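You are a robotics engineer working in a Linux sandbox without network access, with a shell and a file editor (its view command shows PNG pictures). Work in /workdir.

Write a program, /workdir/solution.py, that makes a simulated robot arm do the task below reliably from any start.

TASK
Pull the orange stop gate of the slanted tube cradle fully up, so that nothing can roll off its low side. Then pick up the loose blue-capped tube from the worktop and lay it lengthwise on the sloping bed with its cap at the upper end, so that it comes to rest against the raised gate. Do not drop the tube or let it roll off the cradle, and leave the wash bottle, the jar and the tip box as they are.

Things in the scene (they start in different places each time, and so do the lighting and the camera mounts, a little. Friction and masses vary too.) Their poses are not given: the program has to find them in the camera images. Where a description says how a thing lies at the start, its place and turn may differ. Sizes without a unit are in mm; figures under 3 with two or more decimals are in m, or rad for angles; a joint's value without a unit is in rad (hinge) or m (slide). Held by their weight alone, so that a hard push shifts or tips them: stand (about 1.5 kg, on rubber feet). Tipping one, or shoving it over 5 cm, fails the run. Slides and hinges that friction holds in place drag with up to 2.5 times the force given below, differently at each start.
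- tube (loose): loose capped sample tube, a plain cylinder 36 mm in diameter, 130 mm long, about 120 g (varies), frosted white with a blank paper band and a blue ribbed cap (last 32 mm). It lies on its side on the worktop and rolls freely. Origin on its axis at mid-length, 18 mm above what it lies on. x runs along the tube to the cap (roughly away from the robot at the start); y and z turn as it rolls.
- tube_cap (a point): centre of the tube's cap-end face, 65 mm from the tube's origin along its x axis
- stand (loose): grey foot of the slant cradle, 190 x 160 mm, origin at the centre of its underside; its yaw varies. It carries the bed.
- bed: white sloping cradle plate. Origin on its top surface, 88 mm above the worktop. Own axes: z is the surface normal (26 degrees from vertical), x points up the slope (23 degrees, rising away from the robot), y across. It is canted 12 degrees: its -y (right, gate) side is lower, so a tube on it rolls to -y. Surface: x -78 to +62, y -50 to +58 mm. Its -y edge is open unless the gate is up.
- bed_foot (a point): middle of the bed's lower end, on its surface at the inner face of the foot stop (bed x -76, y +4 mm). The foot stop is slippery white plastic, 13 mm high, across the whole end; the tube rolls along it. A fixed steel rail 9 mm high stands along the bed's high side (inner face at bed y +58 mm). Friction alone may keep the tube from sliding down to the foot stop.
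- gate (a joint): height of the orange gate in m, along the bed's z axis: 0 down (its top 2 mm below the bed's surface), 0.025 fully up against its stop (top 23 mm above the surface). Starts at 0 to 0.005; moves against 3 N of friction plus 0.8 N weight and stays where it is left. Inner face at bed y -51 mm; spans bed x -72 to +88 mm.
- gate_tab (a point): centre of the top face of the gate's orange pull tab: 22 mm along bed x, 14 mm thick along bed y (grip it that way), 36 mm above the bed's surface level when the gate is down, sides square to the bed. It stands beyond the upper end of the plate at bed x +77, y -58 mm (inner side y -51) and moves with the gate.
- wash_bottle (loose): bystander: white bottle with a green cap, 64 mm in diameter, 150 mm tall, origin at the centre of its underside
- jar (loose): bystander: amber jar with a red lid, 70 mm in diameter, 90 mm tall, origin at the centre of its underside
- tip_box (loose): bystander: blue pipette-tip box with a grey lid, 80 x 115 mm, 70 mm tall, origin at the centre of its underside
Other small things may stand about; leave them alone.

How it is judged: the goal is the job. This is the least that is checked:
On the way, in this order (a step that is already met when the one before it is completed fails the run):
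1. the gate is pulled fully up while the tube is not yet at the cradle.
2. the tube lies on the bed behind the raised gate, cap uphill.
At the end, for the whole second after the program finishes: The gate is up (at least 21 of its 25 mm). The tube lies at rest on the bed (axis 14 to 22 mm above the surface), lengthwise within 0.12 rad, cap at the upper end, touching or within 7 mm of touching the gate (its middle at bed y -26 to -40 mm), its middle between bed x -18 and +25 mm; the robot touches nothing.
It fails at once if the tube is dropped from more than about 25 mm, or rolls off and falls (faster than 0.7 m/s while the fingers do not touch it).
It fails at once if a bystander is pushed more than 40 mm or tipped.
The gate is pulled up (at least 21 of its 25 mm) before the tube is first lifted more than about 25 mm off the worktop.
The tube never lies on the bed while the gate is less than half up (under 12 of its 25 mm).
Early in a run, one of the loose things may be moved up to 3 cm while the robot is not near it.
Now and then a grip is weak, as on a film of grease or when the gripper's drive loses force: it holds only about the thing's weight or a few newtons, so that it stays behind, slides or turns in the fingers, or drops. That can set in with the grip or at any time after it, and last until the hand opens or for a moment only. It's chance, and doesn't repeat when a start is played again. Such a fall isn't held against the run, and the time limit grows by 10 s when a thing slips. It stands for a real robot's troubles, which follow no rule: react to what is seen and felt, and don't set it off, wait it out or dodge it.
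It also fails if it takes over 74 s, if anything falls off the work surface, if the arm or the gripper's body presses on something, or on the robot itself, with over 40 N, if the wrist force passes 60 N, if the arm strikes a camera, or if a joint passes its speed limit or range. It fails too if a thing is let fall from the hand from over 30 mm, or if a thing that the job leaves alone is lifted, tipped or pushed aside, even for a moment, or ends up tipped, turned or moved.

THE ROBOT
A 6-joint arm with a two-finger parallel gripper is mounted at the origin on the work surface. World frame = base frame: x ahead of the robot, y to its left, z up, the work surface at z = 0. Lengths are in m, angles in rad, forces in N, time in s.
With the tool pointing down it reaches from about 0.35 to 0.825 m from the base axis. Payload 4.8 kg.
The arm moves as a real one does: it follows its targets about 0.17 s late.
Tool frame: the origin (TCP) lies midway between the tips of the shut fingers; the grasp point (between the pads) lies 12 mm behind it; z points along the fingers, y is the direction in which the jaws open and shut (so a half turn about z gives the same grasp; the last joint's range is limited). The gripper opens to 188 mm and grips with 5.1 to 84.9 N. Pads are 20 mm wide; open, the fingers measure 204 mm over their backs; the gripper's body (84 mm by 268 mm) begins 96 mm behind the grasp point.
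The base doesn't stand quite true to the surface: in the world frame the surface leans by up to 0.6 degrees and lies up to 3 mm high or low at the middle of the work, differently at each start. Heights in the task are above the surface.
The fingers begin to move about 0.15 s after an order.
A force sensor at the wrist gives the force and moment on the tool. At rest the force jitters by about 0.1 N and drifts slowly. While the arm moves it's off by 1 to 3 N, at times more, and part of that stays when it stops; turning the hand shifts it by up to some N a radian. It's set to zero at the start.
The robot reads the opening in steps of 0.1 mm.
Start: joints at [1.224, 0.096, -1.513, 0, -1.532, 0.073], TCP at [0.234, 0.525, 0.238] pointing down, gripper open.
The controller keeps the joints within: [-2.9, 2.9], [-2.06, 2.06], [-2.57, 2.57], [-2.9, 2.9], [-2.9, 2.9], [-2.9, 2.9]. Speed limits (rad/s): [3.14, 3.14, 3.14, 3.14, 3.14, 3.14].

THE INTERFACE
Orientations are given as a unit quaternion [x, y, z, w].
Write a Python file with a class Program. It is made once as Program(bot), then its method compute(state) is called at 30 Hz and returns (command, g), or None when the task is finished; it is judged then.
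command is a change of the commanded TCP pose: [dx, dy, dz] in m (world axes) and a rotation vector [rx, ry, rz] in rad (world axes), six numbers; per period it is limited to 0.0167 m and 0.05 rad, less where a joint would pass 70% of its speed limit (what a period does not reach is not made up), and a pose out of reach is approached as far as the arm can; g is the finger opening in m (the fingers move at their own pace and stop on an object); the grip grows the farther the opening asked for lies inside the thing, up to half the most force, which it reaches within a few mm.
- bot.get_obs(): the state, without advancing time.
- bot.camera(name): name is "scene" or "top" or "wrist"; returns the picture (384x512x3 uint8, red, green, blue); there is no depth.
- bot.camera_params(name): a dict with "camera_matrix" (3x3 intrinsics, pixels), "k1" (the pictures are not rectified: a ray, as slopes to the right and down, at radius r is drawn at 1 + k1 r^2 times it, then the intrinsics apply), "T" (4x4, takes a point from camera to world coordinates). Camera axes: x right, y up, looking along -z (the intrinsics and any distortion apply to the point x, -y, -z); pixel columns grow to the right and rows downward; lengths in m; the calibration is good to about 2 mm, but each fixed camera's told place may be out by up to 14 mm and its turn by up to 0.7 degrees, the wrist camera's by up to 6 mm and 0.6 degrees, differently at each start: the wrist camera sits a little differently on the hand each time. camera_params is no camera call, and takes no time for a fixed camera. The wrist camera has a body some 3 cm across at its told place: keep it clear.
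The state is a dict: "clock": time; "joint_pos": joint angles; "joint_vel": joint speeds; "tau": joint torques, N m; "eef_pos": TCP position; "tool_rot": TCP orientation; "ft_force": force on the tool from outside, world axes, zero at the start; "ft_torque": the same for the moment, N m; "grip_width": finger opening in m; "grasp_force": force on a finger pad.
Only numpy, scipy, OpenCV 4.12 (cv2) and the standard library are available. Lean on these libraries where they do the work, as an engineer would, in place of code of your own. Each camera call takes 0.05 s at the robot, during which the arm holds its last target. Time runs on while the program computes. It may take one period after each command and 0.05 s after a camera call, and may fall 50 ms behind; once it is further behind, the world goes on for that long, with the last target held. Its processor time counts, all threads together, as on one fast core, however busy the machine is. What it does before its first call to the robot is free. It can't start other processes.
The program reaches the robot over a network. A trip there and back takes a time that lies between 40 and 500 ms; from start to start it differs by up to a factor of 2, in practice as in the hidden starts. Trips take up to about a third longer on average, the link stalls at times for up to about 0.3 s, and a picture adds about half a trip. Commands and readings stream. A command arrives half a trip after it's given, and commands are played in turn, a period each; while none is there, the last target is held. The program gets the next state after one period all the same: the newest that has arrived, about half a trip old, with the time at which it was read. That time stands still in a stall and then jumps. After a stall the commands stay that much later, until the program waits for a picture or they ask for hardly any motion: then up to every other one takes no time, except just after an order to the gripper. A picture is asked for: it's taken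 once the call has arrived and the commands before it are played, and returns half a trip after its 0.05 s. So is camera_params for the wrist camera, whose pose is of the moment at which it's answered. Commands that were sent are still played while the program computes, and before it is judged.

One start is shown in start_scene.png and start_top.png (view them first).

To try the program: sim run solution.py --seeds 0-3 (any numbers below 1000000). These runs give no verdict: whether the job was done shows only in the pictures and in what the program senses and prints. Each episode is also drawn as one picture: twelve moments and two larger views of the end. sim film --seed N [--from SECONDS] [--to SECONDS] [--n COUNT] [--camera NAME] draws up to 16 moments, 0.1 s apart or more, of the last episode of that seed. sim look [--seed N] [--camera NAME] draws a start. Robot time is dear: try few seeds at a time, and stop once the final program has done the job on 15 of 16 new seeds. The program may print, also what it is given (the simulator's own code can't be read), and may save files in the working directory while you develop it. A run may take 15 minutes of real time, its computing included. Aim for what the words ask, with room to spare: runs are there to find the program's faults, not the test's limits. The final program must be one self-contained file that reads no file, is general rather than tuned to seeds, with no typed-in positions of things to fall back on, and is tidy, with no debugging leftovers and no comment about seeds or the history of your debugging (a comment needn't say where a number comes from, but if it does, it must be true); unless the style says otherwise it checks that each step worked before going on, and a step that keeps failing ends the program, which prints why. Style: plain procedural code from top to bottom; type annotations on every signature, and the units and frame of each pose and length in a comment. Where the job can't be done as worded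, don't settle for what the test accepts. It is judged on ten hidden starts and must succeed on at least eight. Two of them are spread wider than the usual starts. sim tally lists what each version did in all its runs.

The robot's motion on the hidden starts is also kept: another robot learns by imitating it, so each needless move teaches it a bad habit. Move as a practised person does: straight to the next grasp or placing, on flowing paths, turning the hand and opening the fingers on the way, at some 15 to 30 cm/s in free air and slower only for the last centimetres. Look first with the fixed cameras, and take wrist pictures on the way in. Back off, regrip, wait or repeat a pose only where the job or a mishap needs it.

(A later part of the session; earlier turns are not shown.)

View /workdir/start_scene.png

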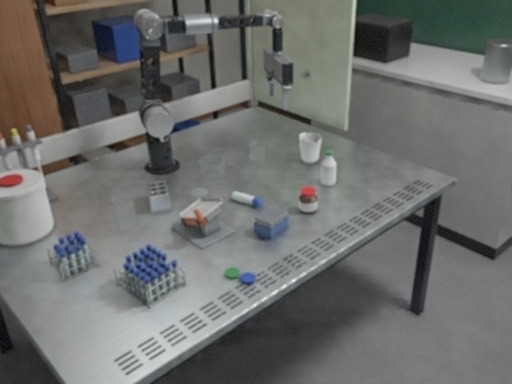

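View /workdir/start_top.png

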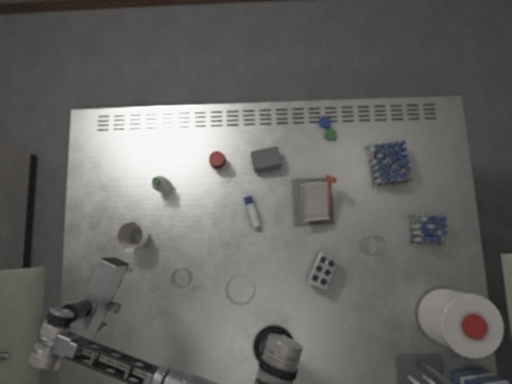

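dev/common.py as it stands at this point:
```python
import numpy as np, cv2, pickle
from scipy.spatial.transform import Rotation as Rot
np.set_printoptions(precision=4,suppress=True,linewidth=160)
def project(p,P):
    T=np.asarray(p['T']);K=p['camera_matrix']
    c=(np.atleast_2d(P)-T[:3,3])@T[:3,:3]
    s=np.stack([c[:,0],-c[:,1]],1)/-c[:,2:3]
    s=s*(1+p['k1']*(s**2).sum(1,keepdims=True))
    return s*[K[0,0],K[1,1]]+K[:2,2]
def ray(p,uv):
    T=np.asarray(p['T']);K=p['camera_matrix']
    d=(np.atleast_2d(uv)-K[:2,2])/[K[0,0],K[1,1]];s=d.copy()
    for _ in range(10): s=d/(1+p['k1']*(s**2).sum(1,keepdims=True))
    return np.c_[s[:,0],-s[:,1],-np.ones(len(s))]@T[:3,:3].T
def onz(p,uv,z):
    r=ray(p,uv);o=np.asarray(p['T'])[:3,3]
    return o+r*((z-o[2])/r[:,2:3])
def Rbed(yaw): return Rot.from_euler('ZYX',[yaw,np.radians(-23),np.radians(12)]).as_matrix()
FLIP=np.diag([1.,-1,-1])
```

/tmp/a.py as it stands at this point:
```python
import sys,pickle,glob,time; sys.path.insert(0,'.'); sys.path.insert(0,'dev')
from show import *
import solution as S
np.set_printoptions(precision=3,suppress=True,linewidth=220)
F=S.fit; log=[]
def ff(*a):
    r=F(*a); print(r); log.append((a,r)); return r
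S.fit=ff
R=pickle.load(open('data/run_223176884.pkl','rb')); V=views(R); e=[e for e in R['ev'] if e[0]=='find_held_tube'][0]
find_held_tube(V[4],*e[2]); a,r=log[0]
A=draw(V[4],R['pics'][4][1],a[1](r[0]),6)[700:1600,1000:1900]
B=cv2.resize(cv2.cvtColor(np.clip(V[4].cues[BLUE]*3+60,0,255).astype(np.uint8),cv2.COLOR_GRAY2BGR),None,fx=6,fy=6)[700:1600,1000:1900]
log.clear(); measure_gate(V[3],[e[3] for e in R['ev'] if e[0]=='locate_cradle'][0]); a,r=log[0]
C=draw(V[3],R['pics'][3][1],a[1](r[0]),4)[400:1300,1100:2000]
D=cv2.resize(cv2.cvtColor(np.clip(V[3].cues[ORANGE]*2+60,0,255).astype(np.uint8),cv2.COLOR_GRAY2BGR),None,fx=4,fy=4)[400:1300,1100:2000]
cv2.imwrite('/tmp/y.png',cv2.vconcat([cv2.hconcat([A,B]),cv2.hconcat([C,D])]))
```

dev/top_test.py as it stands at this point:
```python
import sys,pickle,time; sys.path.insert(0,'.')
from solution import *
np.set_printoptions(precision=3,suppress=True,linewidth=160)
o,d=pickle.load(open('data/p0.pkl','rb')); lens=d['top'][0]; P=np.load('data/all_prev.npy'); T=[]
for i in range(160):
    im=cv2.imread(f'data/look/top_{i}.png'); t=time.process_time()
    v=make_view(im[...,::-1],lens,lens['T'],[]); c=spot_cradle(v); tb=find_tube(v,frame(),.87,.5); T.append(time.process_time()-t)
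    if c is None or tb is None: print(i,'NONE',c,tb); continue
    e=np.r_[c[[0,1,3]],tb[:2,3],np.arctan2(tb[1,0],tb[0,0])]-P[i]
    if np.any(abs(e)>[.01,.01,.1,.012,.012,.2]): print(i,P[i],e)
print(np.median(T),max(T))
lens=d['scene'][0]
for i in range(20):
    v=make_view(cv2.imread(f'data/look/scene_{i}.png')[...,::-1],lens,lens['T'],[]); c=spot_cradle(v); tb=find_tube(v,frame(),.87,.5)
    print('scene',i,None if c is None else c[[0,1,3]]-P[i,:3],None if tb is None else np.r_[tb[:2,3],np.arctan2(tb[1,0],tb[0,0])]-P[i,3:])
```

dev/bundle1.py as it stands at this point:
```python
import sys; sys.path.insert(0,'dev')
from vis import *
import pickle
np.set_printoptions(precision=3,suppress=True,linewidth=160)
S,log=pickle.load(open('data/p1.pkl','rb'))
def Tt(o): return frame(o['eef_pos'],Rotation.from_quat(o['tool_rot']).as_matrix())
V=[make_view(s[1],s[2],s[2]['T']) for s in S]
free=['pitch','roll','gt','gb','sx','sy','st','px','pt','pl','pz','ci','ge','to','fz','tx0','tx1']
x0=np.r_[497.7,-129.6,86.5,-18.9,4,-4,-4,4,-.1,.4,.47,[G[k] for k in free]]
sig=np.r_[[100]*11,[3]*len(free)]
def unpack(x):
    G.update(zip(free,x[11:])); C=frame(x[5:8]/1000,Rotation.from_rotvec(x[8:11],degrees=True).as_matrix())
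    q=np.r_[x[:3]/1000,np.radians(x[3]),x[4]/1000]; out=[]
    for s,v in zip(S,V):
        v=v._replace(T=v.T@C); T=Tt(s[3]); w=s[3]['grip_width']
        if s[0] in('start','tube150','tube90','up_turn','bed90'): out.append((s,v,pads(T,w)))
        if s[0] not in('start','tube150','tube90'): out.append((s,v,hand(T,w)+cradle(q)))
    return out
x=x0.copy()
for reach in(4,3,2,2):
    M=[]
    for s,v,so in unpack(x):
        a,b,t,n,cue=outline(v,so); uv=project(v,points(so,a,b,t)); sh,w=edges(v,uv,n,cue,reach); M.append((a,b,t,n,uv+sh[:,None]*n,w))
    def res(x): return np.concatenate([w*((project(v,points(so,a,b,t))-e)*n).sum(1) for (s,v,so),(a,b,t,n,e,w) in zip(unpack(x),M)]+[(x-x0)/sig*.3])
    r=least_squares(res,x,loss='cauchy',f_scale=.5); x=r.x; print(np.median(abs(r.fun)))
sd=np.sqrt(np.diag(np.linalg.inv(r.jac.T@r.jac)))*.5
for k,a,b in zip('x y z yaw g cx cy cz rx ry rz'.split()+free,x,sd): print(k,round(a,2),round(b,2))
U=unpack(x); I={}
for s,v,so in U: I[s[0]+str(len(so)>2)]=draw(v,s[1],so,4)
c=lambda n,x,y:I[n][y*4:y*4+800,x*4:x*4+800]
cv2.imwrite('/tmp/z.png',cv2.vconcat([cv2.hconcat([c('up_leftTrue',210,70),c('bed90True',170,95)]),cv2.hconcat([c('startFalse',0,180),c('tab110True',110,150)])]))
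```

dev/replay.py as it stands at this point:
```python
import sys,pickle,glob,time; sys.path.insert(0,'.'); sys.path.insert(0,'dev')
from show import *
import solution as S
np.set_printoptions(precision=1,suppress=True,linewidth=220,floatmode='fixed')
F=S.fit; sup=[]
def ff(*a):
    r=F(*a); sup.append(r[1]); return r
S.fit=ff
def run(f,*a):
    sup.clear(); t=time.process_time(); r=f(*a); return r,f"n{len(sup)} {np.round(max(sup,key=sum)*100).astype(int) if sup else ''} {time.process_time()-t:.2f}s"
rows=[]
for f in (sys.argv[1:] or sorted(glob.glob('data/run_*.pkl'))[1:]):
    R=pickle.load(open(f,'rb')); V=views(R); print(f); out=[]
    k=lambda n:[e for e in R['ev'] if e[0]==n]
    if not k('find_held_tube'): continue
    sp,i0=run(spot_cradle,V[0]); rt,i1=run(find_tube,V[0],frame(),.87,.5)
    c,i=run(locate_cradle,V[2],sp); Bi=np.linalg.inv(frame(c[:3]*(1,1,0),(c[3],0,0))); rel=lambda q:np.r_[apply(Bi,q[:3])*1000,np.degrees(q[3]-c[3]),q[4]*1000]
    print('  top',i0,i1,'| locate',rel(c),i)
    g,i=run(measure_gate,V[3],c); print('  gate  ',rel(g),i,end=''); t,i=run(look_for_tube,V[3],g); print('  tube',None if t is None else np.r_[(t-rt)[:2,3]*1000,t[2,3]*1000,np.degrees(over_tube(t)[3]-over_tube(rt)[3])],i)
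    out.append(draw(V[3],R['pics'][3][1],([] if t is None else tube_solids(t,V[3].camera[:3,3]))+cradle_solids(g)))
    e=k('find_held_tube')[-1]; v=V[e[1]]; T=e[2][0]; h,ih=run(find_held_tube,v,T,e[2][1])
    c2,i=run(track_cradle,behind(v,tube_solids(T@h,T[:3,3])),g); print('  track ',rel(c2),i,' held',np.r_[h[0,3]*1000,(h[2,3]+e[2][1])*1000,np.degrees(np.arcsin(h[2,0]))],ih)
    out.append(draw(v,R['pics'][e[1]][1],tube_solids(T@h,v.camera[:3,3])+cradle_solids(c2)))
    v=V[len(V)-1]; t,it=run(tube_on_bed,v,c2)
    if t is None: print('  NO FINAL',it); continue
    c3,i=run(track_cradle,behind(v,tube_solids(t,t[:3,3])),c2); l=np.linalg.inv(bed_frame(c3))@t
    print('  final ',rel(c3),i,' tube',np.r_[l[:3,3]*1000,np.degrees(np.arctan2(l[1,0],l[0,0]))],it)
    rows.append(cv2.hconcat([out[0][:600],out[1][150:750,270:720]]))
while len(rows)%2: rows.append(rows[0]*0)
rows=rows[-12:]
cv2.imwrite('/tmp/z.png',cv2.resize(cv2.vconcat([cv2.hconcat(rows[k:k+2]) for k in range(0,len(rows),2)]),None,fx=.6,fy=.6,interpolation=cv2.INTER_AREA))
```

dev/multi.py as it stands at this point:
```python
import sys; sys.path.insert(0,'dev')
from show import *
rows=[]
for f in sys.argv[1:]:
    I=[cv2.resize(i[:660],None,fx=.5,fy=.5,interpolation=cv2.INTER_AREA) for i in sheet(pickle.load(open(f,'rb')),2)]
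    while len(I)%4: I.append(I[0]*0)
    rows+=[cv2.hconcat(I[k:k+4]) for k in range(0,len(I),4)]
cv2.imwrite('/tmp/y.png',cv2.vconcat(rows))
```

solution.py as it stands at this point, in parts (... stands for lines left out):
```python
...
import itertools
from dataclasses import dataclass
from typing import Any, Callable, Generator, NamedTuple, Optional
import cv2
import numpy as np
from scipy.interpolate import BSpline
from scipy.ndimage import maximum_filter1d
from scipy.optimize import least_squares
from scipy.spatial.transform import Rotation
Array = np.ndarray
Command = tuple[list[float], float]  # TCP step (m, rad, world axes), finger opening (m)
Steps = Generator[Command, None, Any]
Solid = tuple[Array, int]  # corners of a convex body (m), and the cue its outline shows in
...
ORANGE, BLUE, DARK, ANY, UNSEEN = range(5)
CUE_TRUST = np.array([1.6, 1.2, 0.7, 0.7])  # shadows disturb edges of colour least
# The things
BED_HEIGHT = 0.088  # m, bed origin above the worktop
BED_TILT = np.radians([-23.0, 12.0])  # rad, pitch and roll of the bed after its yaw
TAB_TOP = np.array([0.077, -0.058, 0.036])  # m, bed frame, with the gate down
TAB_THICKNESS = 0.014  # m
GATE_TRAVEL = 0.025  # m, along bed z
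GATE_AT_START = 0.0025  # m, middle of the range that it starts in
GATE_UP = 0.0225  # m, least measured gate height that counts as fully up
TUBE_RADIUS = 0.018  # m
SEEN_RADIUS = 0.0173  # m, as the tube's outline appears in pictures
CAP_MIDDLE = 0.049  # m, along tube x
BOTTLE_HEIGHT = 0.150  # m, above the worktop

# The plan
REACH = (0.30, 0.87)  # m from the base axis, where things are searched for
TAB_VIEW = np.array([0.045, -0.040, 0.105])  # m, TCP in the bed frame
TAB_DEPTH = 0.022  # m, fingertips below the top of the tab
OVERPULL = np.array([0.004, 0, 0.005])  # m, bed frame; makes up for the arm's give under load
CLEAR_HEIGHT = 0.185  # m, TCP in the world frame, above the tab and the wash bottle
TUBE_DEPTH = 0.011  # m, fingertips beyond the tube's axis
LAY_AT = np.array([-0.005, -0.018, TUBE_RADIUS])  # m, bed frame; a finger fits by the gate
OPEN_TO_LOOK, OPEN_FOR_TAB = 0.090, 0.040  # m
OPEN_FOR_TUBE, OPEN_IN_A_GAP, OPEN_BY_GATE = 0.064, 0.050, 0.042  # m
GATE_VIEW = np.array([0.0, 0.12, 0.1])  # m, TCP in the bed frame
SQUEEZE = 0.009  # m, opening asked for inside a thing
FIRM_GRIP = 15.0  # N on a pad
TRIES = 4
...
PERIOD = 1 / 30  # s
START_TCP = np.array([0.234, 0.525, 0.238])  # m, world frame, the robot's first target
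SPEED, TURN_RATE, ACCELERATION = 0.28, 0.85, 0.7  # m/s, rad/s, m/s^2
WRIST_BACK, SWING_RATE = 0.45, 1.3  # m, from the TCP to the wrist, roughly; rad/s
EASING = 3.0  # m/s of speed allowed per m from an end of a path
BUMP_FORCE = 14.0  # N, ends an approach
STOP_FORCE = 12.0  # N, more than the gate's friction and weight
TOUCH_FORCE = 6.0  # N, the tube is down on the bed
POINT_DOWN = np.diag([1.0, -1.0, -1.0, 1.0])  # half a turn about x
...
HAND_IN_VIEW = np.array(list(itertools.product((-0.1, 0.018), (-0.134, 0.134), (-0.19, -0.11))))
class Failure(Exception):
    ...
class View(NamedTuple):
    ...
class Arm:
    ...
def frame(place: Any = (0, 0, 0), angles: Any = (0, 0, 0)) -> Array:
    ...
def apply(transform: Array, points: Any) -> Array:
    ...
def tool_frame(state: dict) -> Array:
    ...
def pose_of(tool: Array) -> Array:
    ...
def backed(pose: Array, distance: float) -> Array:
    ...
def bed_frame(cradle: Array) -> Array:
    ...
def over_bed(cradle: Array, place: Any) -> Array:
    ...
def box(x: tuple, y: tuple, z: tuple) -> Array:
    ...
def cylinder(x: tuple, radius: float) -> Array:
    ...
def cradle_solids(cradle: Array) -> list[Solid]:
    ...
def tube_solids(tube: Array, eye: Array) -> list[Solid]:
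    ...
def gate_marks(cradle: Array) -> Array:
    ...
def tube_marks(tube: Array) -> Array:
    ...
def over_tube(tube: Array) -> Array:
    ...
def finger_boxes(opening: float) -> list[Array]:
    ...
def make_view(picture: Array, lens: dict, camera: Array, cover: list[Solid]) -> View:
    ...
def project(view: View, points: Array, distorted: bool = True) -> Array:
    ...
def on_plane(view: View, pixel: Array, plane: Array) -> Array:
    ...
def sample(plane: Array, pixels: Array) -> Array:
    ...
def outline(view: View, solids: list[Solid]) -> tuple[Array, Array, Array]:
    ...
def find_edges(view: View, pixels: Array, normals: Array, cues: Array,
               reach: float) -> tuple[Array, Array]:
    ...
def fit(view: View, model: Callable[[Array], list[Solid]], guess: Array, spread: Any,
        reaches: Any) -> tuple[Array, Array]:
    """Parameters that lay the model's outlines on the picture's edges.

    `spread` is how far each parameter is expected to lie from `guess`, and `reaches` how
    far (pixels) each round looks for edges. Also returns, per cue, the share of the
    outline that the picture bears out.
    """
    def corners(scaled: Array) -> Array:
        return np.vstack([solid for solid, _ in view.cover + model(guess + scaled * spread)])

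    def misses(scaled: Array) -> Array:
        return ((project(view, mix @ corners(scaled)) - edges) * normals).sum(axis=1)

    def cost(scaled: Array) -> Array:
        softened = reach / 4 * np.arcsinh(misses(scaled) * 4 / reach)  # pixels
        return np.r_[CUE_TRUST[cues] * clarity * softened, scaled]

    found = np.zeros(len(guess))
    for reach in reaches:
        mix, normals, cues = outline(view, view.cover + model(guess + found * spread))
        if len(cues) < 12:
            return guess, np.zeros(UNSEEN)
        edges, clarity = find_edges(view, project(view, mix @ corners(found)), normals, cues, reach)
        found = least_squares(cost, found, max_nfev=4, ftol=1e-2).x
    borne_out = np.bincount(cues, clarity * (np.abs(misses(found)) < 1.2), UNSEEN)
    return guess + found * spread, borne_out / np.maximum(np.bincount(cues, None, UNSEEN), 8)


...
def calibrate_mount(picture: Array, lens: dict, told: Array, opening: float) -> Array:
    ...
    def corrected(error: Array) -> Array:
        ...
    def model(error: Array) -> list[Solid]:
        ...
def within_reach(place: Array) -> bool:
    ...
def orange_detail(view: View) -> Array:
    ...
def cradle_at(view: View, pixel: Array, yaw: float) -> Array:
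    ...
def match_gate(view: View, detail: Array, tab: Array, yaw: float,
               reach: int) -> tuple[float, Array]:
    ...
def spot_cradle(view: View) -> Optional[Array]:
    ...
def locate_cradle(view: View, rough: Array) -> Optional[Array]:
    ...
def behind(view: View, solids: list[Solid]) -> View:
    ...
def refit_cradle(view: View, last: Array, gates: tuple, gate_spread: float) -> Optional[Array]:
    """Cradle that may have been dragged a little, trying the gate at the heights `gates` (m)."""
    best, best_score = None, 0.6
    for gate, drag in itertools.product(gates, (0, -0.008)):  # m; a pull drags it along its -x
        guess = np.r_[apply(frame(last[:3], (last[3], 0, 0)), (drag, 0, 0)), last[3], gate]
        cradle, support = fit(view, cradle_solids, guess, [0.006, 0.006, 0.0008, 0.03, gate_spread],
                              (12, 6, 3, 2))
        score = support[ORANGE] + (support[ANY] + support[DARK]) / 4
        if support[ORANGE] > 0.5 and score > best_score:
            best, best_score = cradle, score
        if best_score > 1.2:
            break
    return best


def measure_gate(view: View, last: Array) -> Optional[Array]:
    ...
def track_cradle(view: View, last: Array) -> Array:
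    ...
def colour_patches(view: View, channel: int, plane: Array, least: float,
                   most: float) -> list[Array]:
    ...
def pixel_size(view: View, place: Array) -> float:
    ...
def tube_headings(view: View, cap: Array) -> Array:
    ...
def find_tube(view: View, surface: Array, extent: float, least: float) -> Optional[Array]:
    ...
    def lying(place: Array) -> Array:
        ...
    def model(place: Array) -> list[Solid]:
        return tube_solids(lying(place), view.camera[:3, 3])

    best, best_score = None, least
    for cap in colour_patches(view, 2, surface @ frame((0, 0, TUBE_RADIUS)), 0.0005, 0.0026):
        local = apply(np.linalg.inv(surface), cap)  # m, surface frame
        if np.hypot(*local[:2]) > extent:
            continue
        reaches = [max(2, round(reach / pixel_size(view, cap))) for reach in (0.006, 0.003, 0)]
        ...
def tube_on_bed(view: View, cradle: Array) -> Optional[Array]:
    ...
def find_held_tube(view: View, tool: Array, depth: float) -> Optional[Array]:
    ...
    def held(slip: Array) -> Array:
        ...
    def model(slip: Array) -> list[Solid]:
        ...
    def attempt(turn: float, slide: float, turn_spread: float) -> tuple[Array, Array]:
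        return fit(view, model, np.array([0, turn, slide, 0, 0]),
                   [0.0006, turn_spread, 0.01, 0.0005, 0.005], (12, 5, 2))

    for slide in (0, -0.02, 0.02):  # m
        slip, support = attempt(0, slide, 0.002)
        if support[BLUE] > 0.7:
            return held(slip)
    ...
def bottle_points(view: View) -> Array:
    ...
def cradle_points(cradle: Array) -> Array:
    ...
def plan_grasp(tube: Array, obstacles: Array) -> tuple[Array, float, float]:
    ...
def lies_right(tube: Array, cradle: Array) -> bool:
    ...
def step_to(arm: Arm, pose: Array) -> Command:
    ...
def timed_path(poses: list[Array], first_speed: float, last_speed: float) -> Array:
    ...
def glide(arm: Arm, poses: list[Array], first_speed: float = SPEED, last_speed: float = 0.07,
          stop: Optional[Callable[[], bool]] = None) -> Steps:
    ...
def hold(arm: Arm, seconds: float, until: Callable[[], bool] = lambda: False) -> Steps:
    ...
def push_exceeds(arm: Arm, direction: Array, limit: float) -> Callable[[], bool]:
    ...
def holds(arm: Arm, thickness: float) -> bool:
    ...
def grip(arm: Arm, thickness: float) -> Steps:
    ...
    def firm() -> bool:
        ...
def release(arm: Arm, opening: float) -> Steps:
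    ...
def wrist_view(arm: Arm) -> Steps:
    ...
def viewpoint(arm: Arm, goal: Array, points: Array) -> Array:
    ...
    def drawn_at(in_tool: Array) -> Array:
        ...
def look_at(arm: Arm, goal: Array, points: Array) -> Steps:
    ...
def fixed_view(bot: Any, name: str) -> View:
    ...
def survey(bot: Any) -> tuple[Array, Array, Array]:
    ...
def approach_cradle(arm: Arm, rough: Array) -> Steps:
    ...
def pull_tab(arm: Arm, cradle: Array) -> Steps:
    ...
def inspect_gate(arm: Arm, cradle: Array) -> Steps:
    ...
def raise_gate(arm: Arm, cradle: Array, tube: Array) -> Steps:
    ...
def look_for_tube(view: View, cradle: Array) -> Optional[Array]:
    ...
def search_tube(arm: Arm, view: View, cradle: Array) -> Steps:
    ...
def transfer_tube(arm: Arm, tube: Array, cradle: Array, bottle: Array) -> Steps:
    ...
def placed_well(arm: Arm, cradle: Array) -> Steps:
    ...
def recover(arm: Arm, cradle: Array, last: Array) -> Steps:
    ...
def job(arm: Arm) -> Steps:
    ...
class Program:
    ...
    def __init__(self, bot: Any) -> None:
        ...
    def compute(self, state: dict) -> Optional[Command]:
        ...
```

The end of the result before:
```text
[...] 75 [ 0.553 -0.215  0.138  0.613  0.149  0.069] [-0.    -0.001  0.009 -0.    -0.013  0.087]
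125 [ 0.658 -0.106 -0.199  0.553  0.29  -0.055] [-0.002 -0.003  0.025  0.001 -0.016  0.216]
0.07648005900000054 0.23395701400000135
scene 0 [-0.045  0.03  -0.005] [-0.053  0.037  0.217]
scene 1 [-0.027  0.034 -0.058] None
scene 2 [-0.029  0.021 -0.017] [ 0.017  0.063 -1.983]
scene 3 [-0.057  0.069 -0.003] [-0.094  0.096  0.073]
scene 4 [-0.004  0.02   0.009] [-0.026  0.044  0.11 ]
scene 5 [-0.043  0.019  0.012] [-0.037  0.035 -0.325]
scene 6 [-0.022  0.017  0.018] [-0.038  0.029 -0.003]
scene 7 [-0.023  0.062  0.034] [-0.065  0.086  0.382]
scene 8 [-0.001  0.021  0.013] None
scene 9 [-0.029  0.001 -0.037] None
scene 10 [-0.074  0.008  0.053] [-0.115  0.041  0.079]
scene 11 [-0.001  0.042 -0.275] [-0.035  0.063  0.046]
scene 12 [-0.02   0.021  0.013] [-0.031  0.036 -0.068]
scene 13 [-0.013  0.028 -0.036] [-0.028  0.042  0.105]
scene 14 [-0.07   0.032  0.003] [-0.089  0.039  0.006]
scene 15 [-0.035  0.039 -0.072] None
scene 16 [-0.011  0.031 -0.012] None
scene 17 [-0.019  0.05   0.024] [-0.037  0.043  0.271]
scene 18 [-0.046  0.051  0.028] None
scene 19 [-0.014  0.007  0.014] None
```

```bash
cd /workdir; python3 - <<'E'
s=open('solution.py').read()
def rep(a,b,n=1):
    global s
    assert s.count(a)==n,(a,s.count(a))
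    s=s.replace(a,b)
rep("(np.abs(misses(found)) < 1.2)","(np.abs(misses(found)) < 0.6 * reach)")
rep("[0.0006, turn_spread, 0.01, 0.0005, 0.005], (12, 5, 2))","[0.0006, turn_spread, 0.01, 0.0005, 0.005], (12, 6, 4))")
rep("for reach in (0.006, 0.003, 0)]","for reach in (0.007, 0.004, 0.004)]")
rep("[max(2, round(reach / pixel_size(view, cap))) for","[np.clip(round(reach / pixel_size(view, cap)), 2, most)\n                   for")
rep("for reach in (0.007, 0.004, 0.004)]","for reach, most in ((0.007, 9), (0.004, 4), (0.004, 3))]  # m, pixels")
rep("GATE_UP = 0.0225","GATE_UP = 0.022")
rep("if best_score > 1.2:","if best_score > 1.1:")
rep("if support[BLUE] > 0.7:\n            return held","if support[BLUE] > 0.8:\n            return held")
open('solution.py','w').write(s)
E
OMP_NUM_THREADS=1 python3 dev/replay.py | grep -v top; sim tally | tail -8
cat > /tmp/a.py <<'E'
import sys; sys.path.insert(0,'dev')
from common import *
o,d=pickle.load(open('data/p0.pkl','rb'))
p,im=d['scene']; big=cv2.resize(cv2.convertScaleAbs(im[100:240,90:360,::-1],alpha=1.2),None,fx=6,fy=6,interpolation=cv2.INTER_CUBIC)
for uv in [(312,156),(259,152),(213,166),(121,226)]:
    b=onz(p,[uv],0)[0]; print(b)
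    for z in np.arange(0,.21,.05):
        u=(project(p,b+[0,0,z])[0]-[90,100]+.5)*6; cv2.circle(big,tuple(u.astype(int).tolist()),2,(0,0,255),-1)
S,_=pickle.load(open('data/p1.pkl','rb'))
cv2.imwrite('/tmp/z.png',big)
E
python3 /tmp/a.py
```

View /tmp/z.png

```text
data/run_222607544.pkl
  gate   [-5.3  1.7 88.6  1.0 24.7] n1 [ 99   0  74 100] 0.05s  tube [-0.2 13.8 18.4 -0.3] n1 [  0 100   0  89] 0.04s
  track  [-5.9  0.7 88.4  0.9 25.0] n1 [100   0  52  85] 0.05s  held [0.1 0.3 0.0] n1 [  0 100   0  92] 0.03s
  final  [-5.4  0.5 88.2  1.1 25.0] n1 [100   0  73  76] 0.05s  tube [-10.5 -32.7  18.9  -0.6] n1 [  0 100   0  92] 0.04s
data/run_222847048.pkl
  gate   [-1.3 -1.1 87.0 -0.9 24.7] n1 [99  0 54 62] 0.04s  tube [-9.2 39.5 17.3  1.7] n1 [  0  99   0 100] 0.03s
  track  [-2.5  1.0 87.4 -0.7 25.0] n1 [100   0  39  76] 0.06s  held [-1.2  0.9  0.0] n1 [  0 100   0  85] 0.03s
  final  [-3.3  0.6 88.0  0.0 25.0] n1 [96  0 42 49] 0.06s  tube [-10.6 -32.6  18.0  -0.9] n1 [  0 100   0  98] 0.04s
data/run_222847244.pkl
  gate   [-2.9  1.7 87.5  0.5 24.5] n1 [99  0 83 96] 0.06s  tube [  1.3 -38.6  17.4  -0.6] n1 [  0 100   0  91] 0.04s
  track  [-2.6  1.6 87.5  0.3 25.0] n1 [100   0  41  96] 0.06s  held [0.4 1.0 0.0] n1 [ 0 99  0 81] 0.03s
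  final  [-3.2  1.2 87.6  0.6 25.0] n1 [99  0 68 97] 0.05s  tube [-11.4 -32.4  17.3  -0.8] n1 [  0 100   0  98] 0.04s
data/run_222847273.pkl
  gate   [-2.7  0.4 84.0 -0.1 24.4] n1 [100   0  60  99] 0.06s  tube [-17.8  -4.9  15.6   0.5] n3 [ 0 96  0 84] 0.08s
  track  [-3.1  1.2 84.1  0.1 25.0] n1 [100   0  20  88] 0.06s  held [1.1 0.6 0.0] n1 [  0 100   0  96] 0.04s
  final  [-3.7  0.6 84.1  0.3 25.0] n1 [93  0 34 84] 0.06s  tube [-11.2 -32.7  17.4  -0.5] n1 [  0 100   0 100] 0.04s
data/run_222847974.pkl
  gate   [-0.0 -0.9 88.0 -0.3 23.6] n1 [98  0 54 12] 0.05s  tube [ 6.3 16.1 17.9  2.0] n1 [  0 100   0  95] 0.04s
  track  [-1.8 -1.4 87.7 -0.2 25.0] n1 [100   0  10  80] 0.06s  held [-0.2  1.2  0.0] n1 [  0 100   0  94] 0.03s
  final  [-1.4 -1.1 86.8  0.1 25.0] n1 [ 98   0  33 100] 0.05s  tube [-10.6 -32.9  18.0  -0.7] n1 [  0 100   0  87] 0.03s
data/run_223176884.pkl
  gate   [-0.8  4.9 87.0 -0.2 24.0] n6 [99  0 43  0] 0.32s  tube [-21.1   8.8  17.1  -0.4] n1 [  0  94   0 100] 0.04s
  track  [-3.7  2.0 86.9  0.3 25.0] n1 [100   0  43  82] 0.05s  held [2.6 2.1 0.0] n1 [ 0 97  0 82] 0.03s
  final  [-3.9  1.8 85.8  0.6 25.0] n1 [ 92   0  34 100] 0.05s  tube [ -9.3 -33.2  18.1  -0.5] n1 [ 0 99  0 89] 0.03s
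data/run_223176961.pkl
  gate   [-4.0  1.1 84.0  0.1 24.3] n1 [99  0 76 97] 0.05s  tube [ 14.1 -11.7  15.3   1.8] n7 [ 0 57  0 96] 0.18s
  track  [-3.9  1.0 84.2 -0.0 25.0] n1 [100   0  63  87] 0.06s  held [-0.4  0.4  0.0] n1 [  0 100   0  94] 0.03s
  final  [-4.1  0.6 83.6  0.1 25.0] n1 [95  0 78 75] 0.06s  tube [-11.1 -32.7  18.1  -0.6] n1 [  0 100   0  94] 0.04s
data/run_223178042.pkl
  gate   [-2.2 -1.9 86.5  0.4 24.2] n1 [99  0 30 85] 0.05s  tube [ 9.6  4.1 16.9  3.6] n3 [  0 100   0  99] 0.10s
  track  [-3.3 -0.9 87.2  0.9 25.0] n1 [100   0  20  92] 0.06s  held [0.2 0.3 0.0] n1 [  0 100   0  71] 0.03s
  final  [-3.8 -0.4 88.2  0.5 25.0] n1 [98  0 15 97] 0.05s  tube [-10.7 -32.3  16.9  -1.3] n1 [  0 100   0  98] 0.04s
data/run_223178524.pkl
  gate   [-2.6 -2.7 86.5 -0.2 24.4] n1 [81  0 85 85] 0.06s  tube [-23.4  -4.0  17.2  -2.8] n1 [  0 100   0  98] 0.04s
  track  [-2.1 -2.6 86.8  0.4 25.0] n1 [100   0  65  61] 0.05s  held [-0.6  1.3  0.0] n1 [  0 100   0  91] 0.03s
  final  [-3.4 -2.1 86.3  0.4 25.0] n1 [94  0 47 64] 0.05s  tube [-11.3 -32.6  17.8  -0.6] n1 [  0 100   0  94] 0.03s
data/run_223200825.pkl
  gate   [-6.7 -0.3 88.5  0.4 23.8] n6 [99  0 16 15] 0.23s  tube [-31.5   5.0  18.0   0.3] n1 [  0 100   0  98] 0.03s
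  track  [-9.3  1.3 88.9  0.5 25.0] n1 [100   0   7  88] 0.04s  held [1.3 1.3 0.0] n1 [  0 100   0  93] 0.02s
  final  [-9.8  0.3 88.4  1.0 25.0] n1 [ 96   0  18 100] 0.04s  tube [-10.3 -32.9  18.2  -0.8] n1 [  0 100   0 100] 0.02s
data/run_223201091.pkl
  gate   [-8.8  0.1 88.2  0.7 24.2] n1 [98  0 48 82] 0.04s  tube [ 6.0  4.0 17.6 -0.3] n1 [ 0 83  0 93] 0.03s
  track  [-9.7  0.1 88.7  1.5 25.0] n1 [100   0  32  71] 0.04s  held [-0.7  0.3 -0.0] n1 [  0 100   0  69] 0.02s
  final  [-8.4  0.2 88.5  1.6 25.0] n1 [95  0 31 36] 0.03s  tube [ -9.4 -32.7  18.5  -1.3] n1 [ 0 99  0 89] 0.02s
version 1, dev/probe0.py: 1 runs, on seeds 0; peak wrist force 4 N, highest fall 0 mm, largest shift of a thing to be left alone 0 mm
version 2, dev/probe1.py: 1 runs, on seeds 0; peak wrist force 3 N, highest fall 0 mm, largest shift of a thing to be left alone 0 mm
version 3, dev/rec.py: 2 runs, on seeds 0; peak wrist force 14 N, highest fall 0 mm, largest shift of a thing to be left alone 0 mm
version 4, dev/rec.py: 10 runs, on seeds 1-3,5,25,48,68,72,146,156; peak wrist force 34 N, highest fall 1 mm, largest shift of a thing to be left alone 21 mm
The program as it stands hasn't run.
[0.4024 0.5847 0.    ]
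[0.2037 0.4218 0.    ]
[0.1785 0.1621 0.    ]
[ 0.3516 -0.395   0.    ]
```

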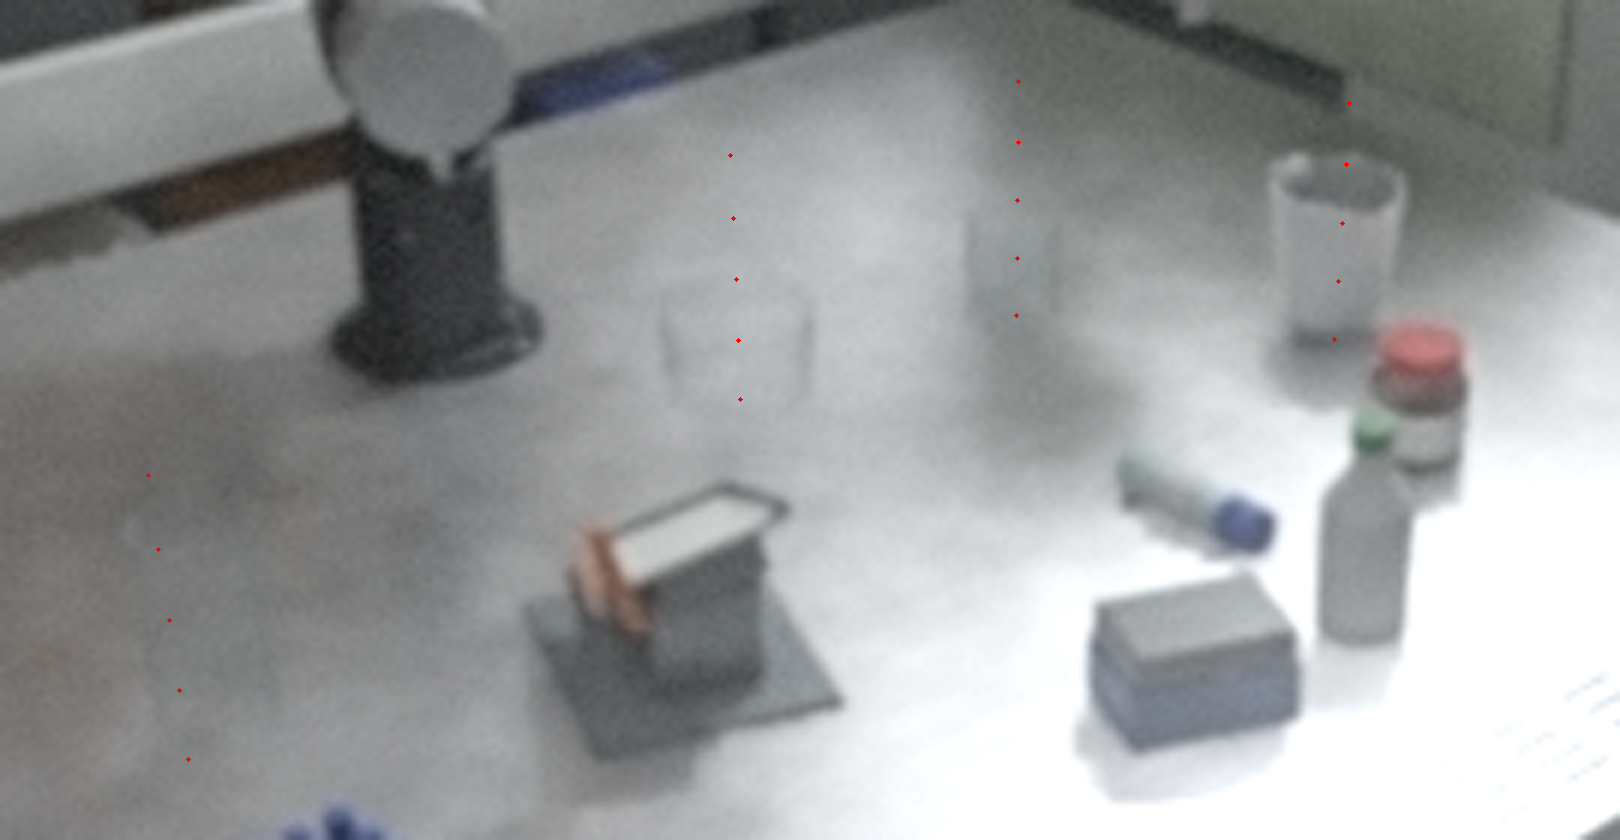

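```bash
cd /workdir; sim film --seed 5 --n 16 --camera top; sim film --seed 146 --n 2 --camera top; python3 -c "
import cv2,glob,os
for f in sorted(glob.glob('pics/*'),key=os.path.getmtime)[-2:]: print(f,cv2.imread(f).shape)"
```

```text
picture: /workdir/pics/part_0_5.png
picture: /workdir/pics/part_1_146.png
pics/part_0_5.png (900, 1200, 3)
pics/part_1_146.png (450, 1200, 3)
```

View /workdir/pics/part_0_5.png

```bash
cd /workdir; cat > dev/moved.py <<'E'
# start/end difference pictures from the top camera
import sys,subprocess,cv2,numpy as np
I=[]
for s in sys.argv[1:]:
    f=subprocess.run(['sim','film','--seed',s,'--n','2','--camera','top'],capture_output=True,text=True).stdout.split()[-1]
    im=cv2.imread(f); a,b=im[:,:600],im[:,600:]
    g=lambda x:cv2.cvtColor(x,cv2.COLOR_BGR2GRAY)
    o=np.dstack([g(a),g(b),g(a)])[110:390,90:560]; o=cv2.convertScaleAbs(o,alpha=1.3); cv2.putText(o,s,(5,20),0,.7,(0,0,255),2); I.append(o)
while len(I)%4: I.append(I[0]*0)
cv2.imwrite('/tmp/y.png',cv2.vconcat([cv2.hconcat(I[k:k+4]) for k in range(0,len(I),4)]))
E
python3 dev/moved.py 1 2 3 5 25 48 68 72 146 156
```

View /tmp/y.png

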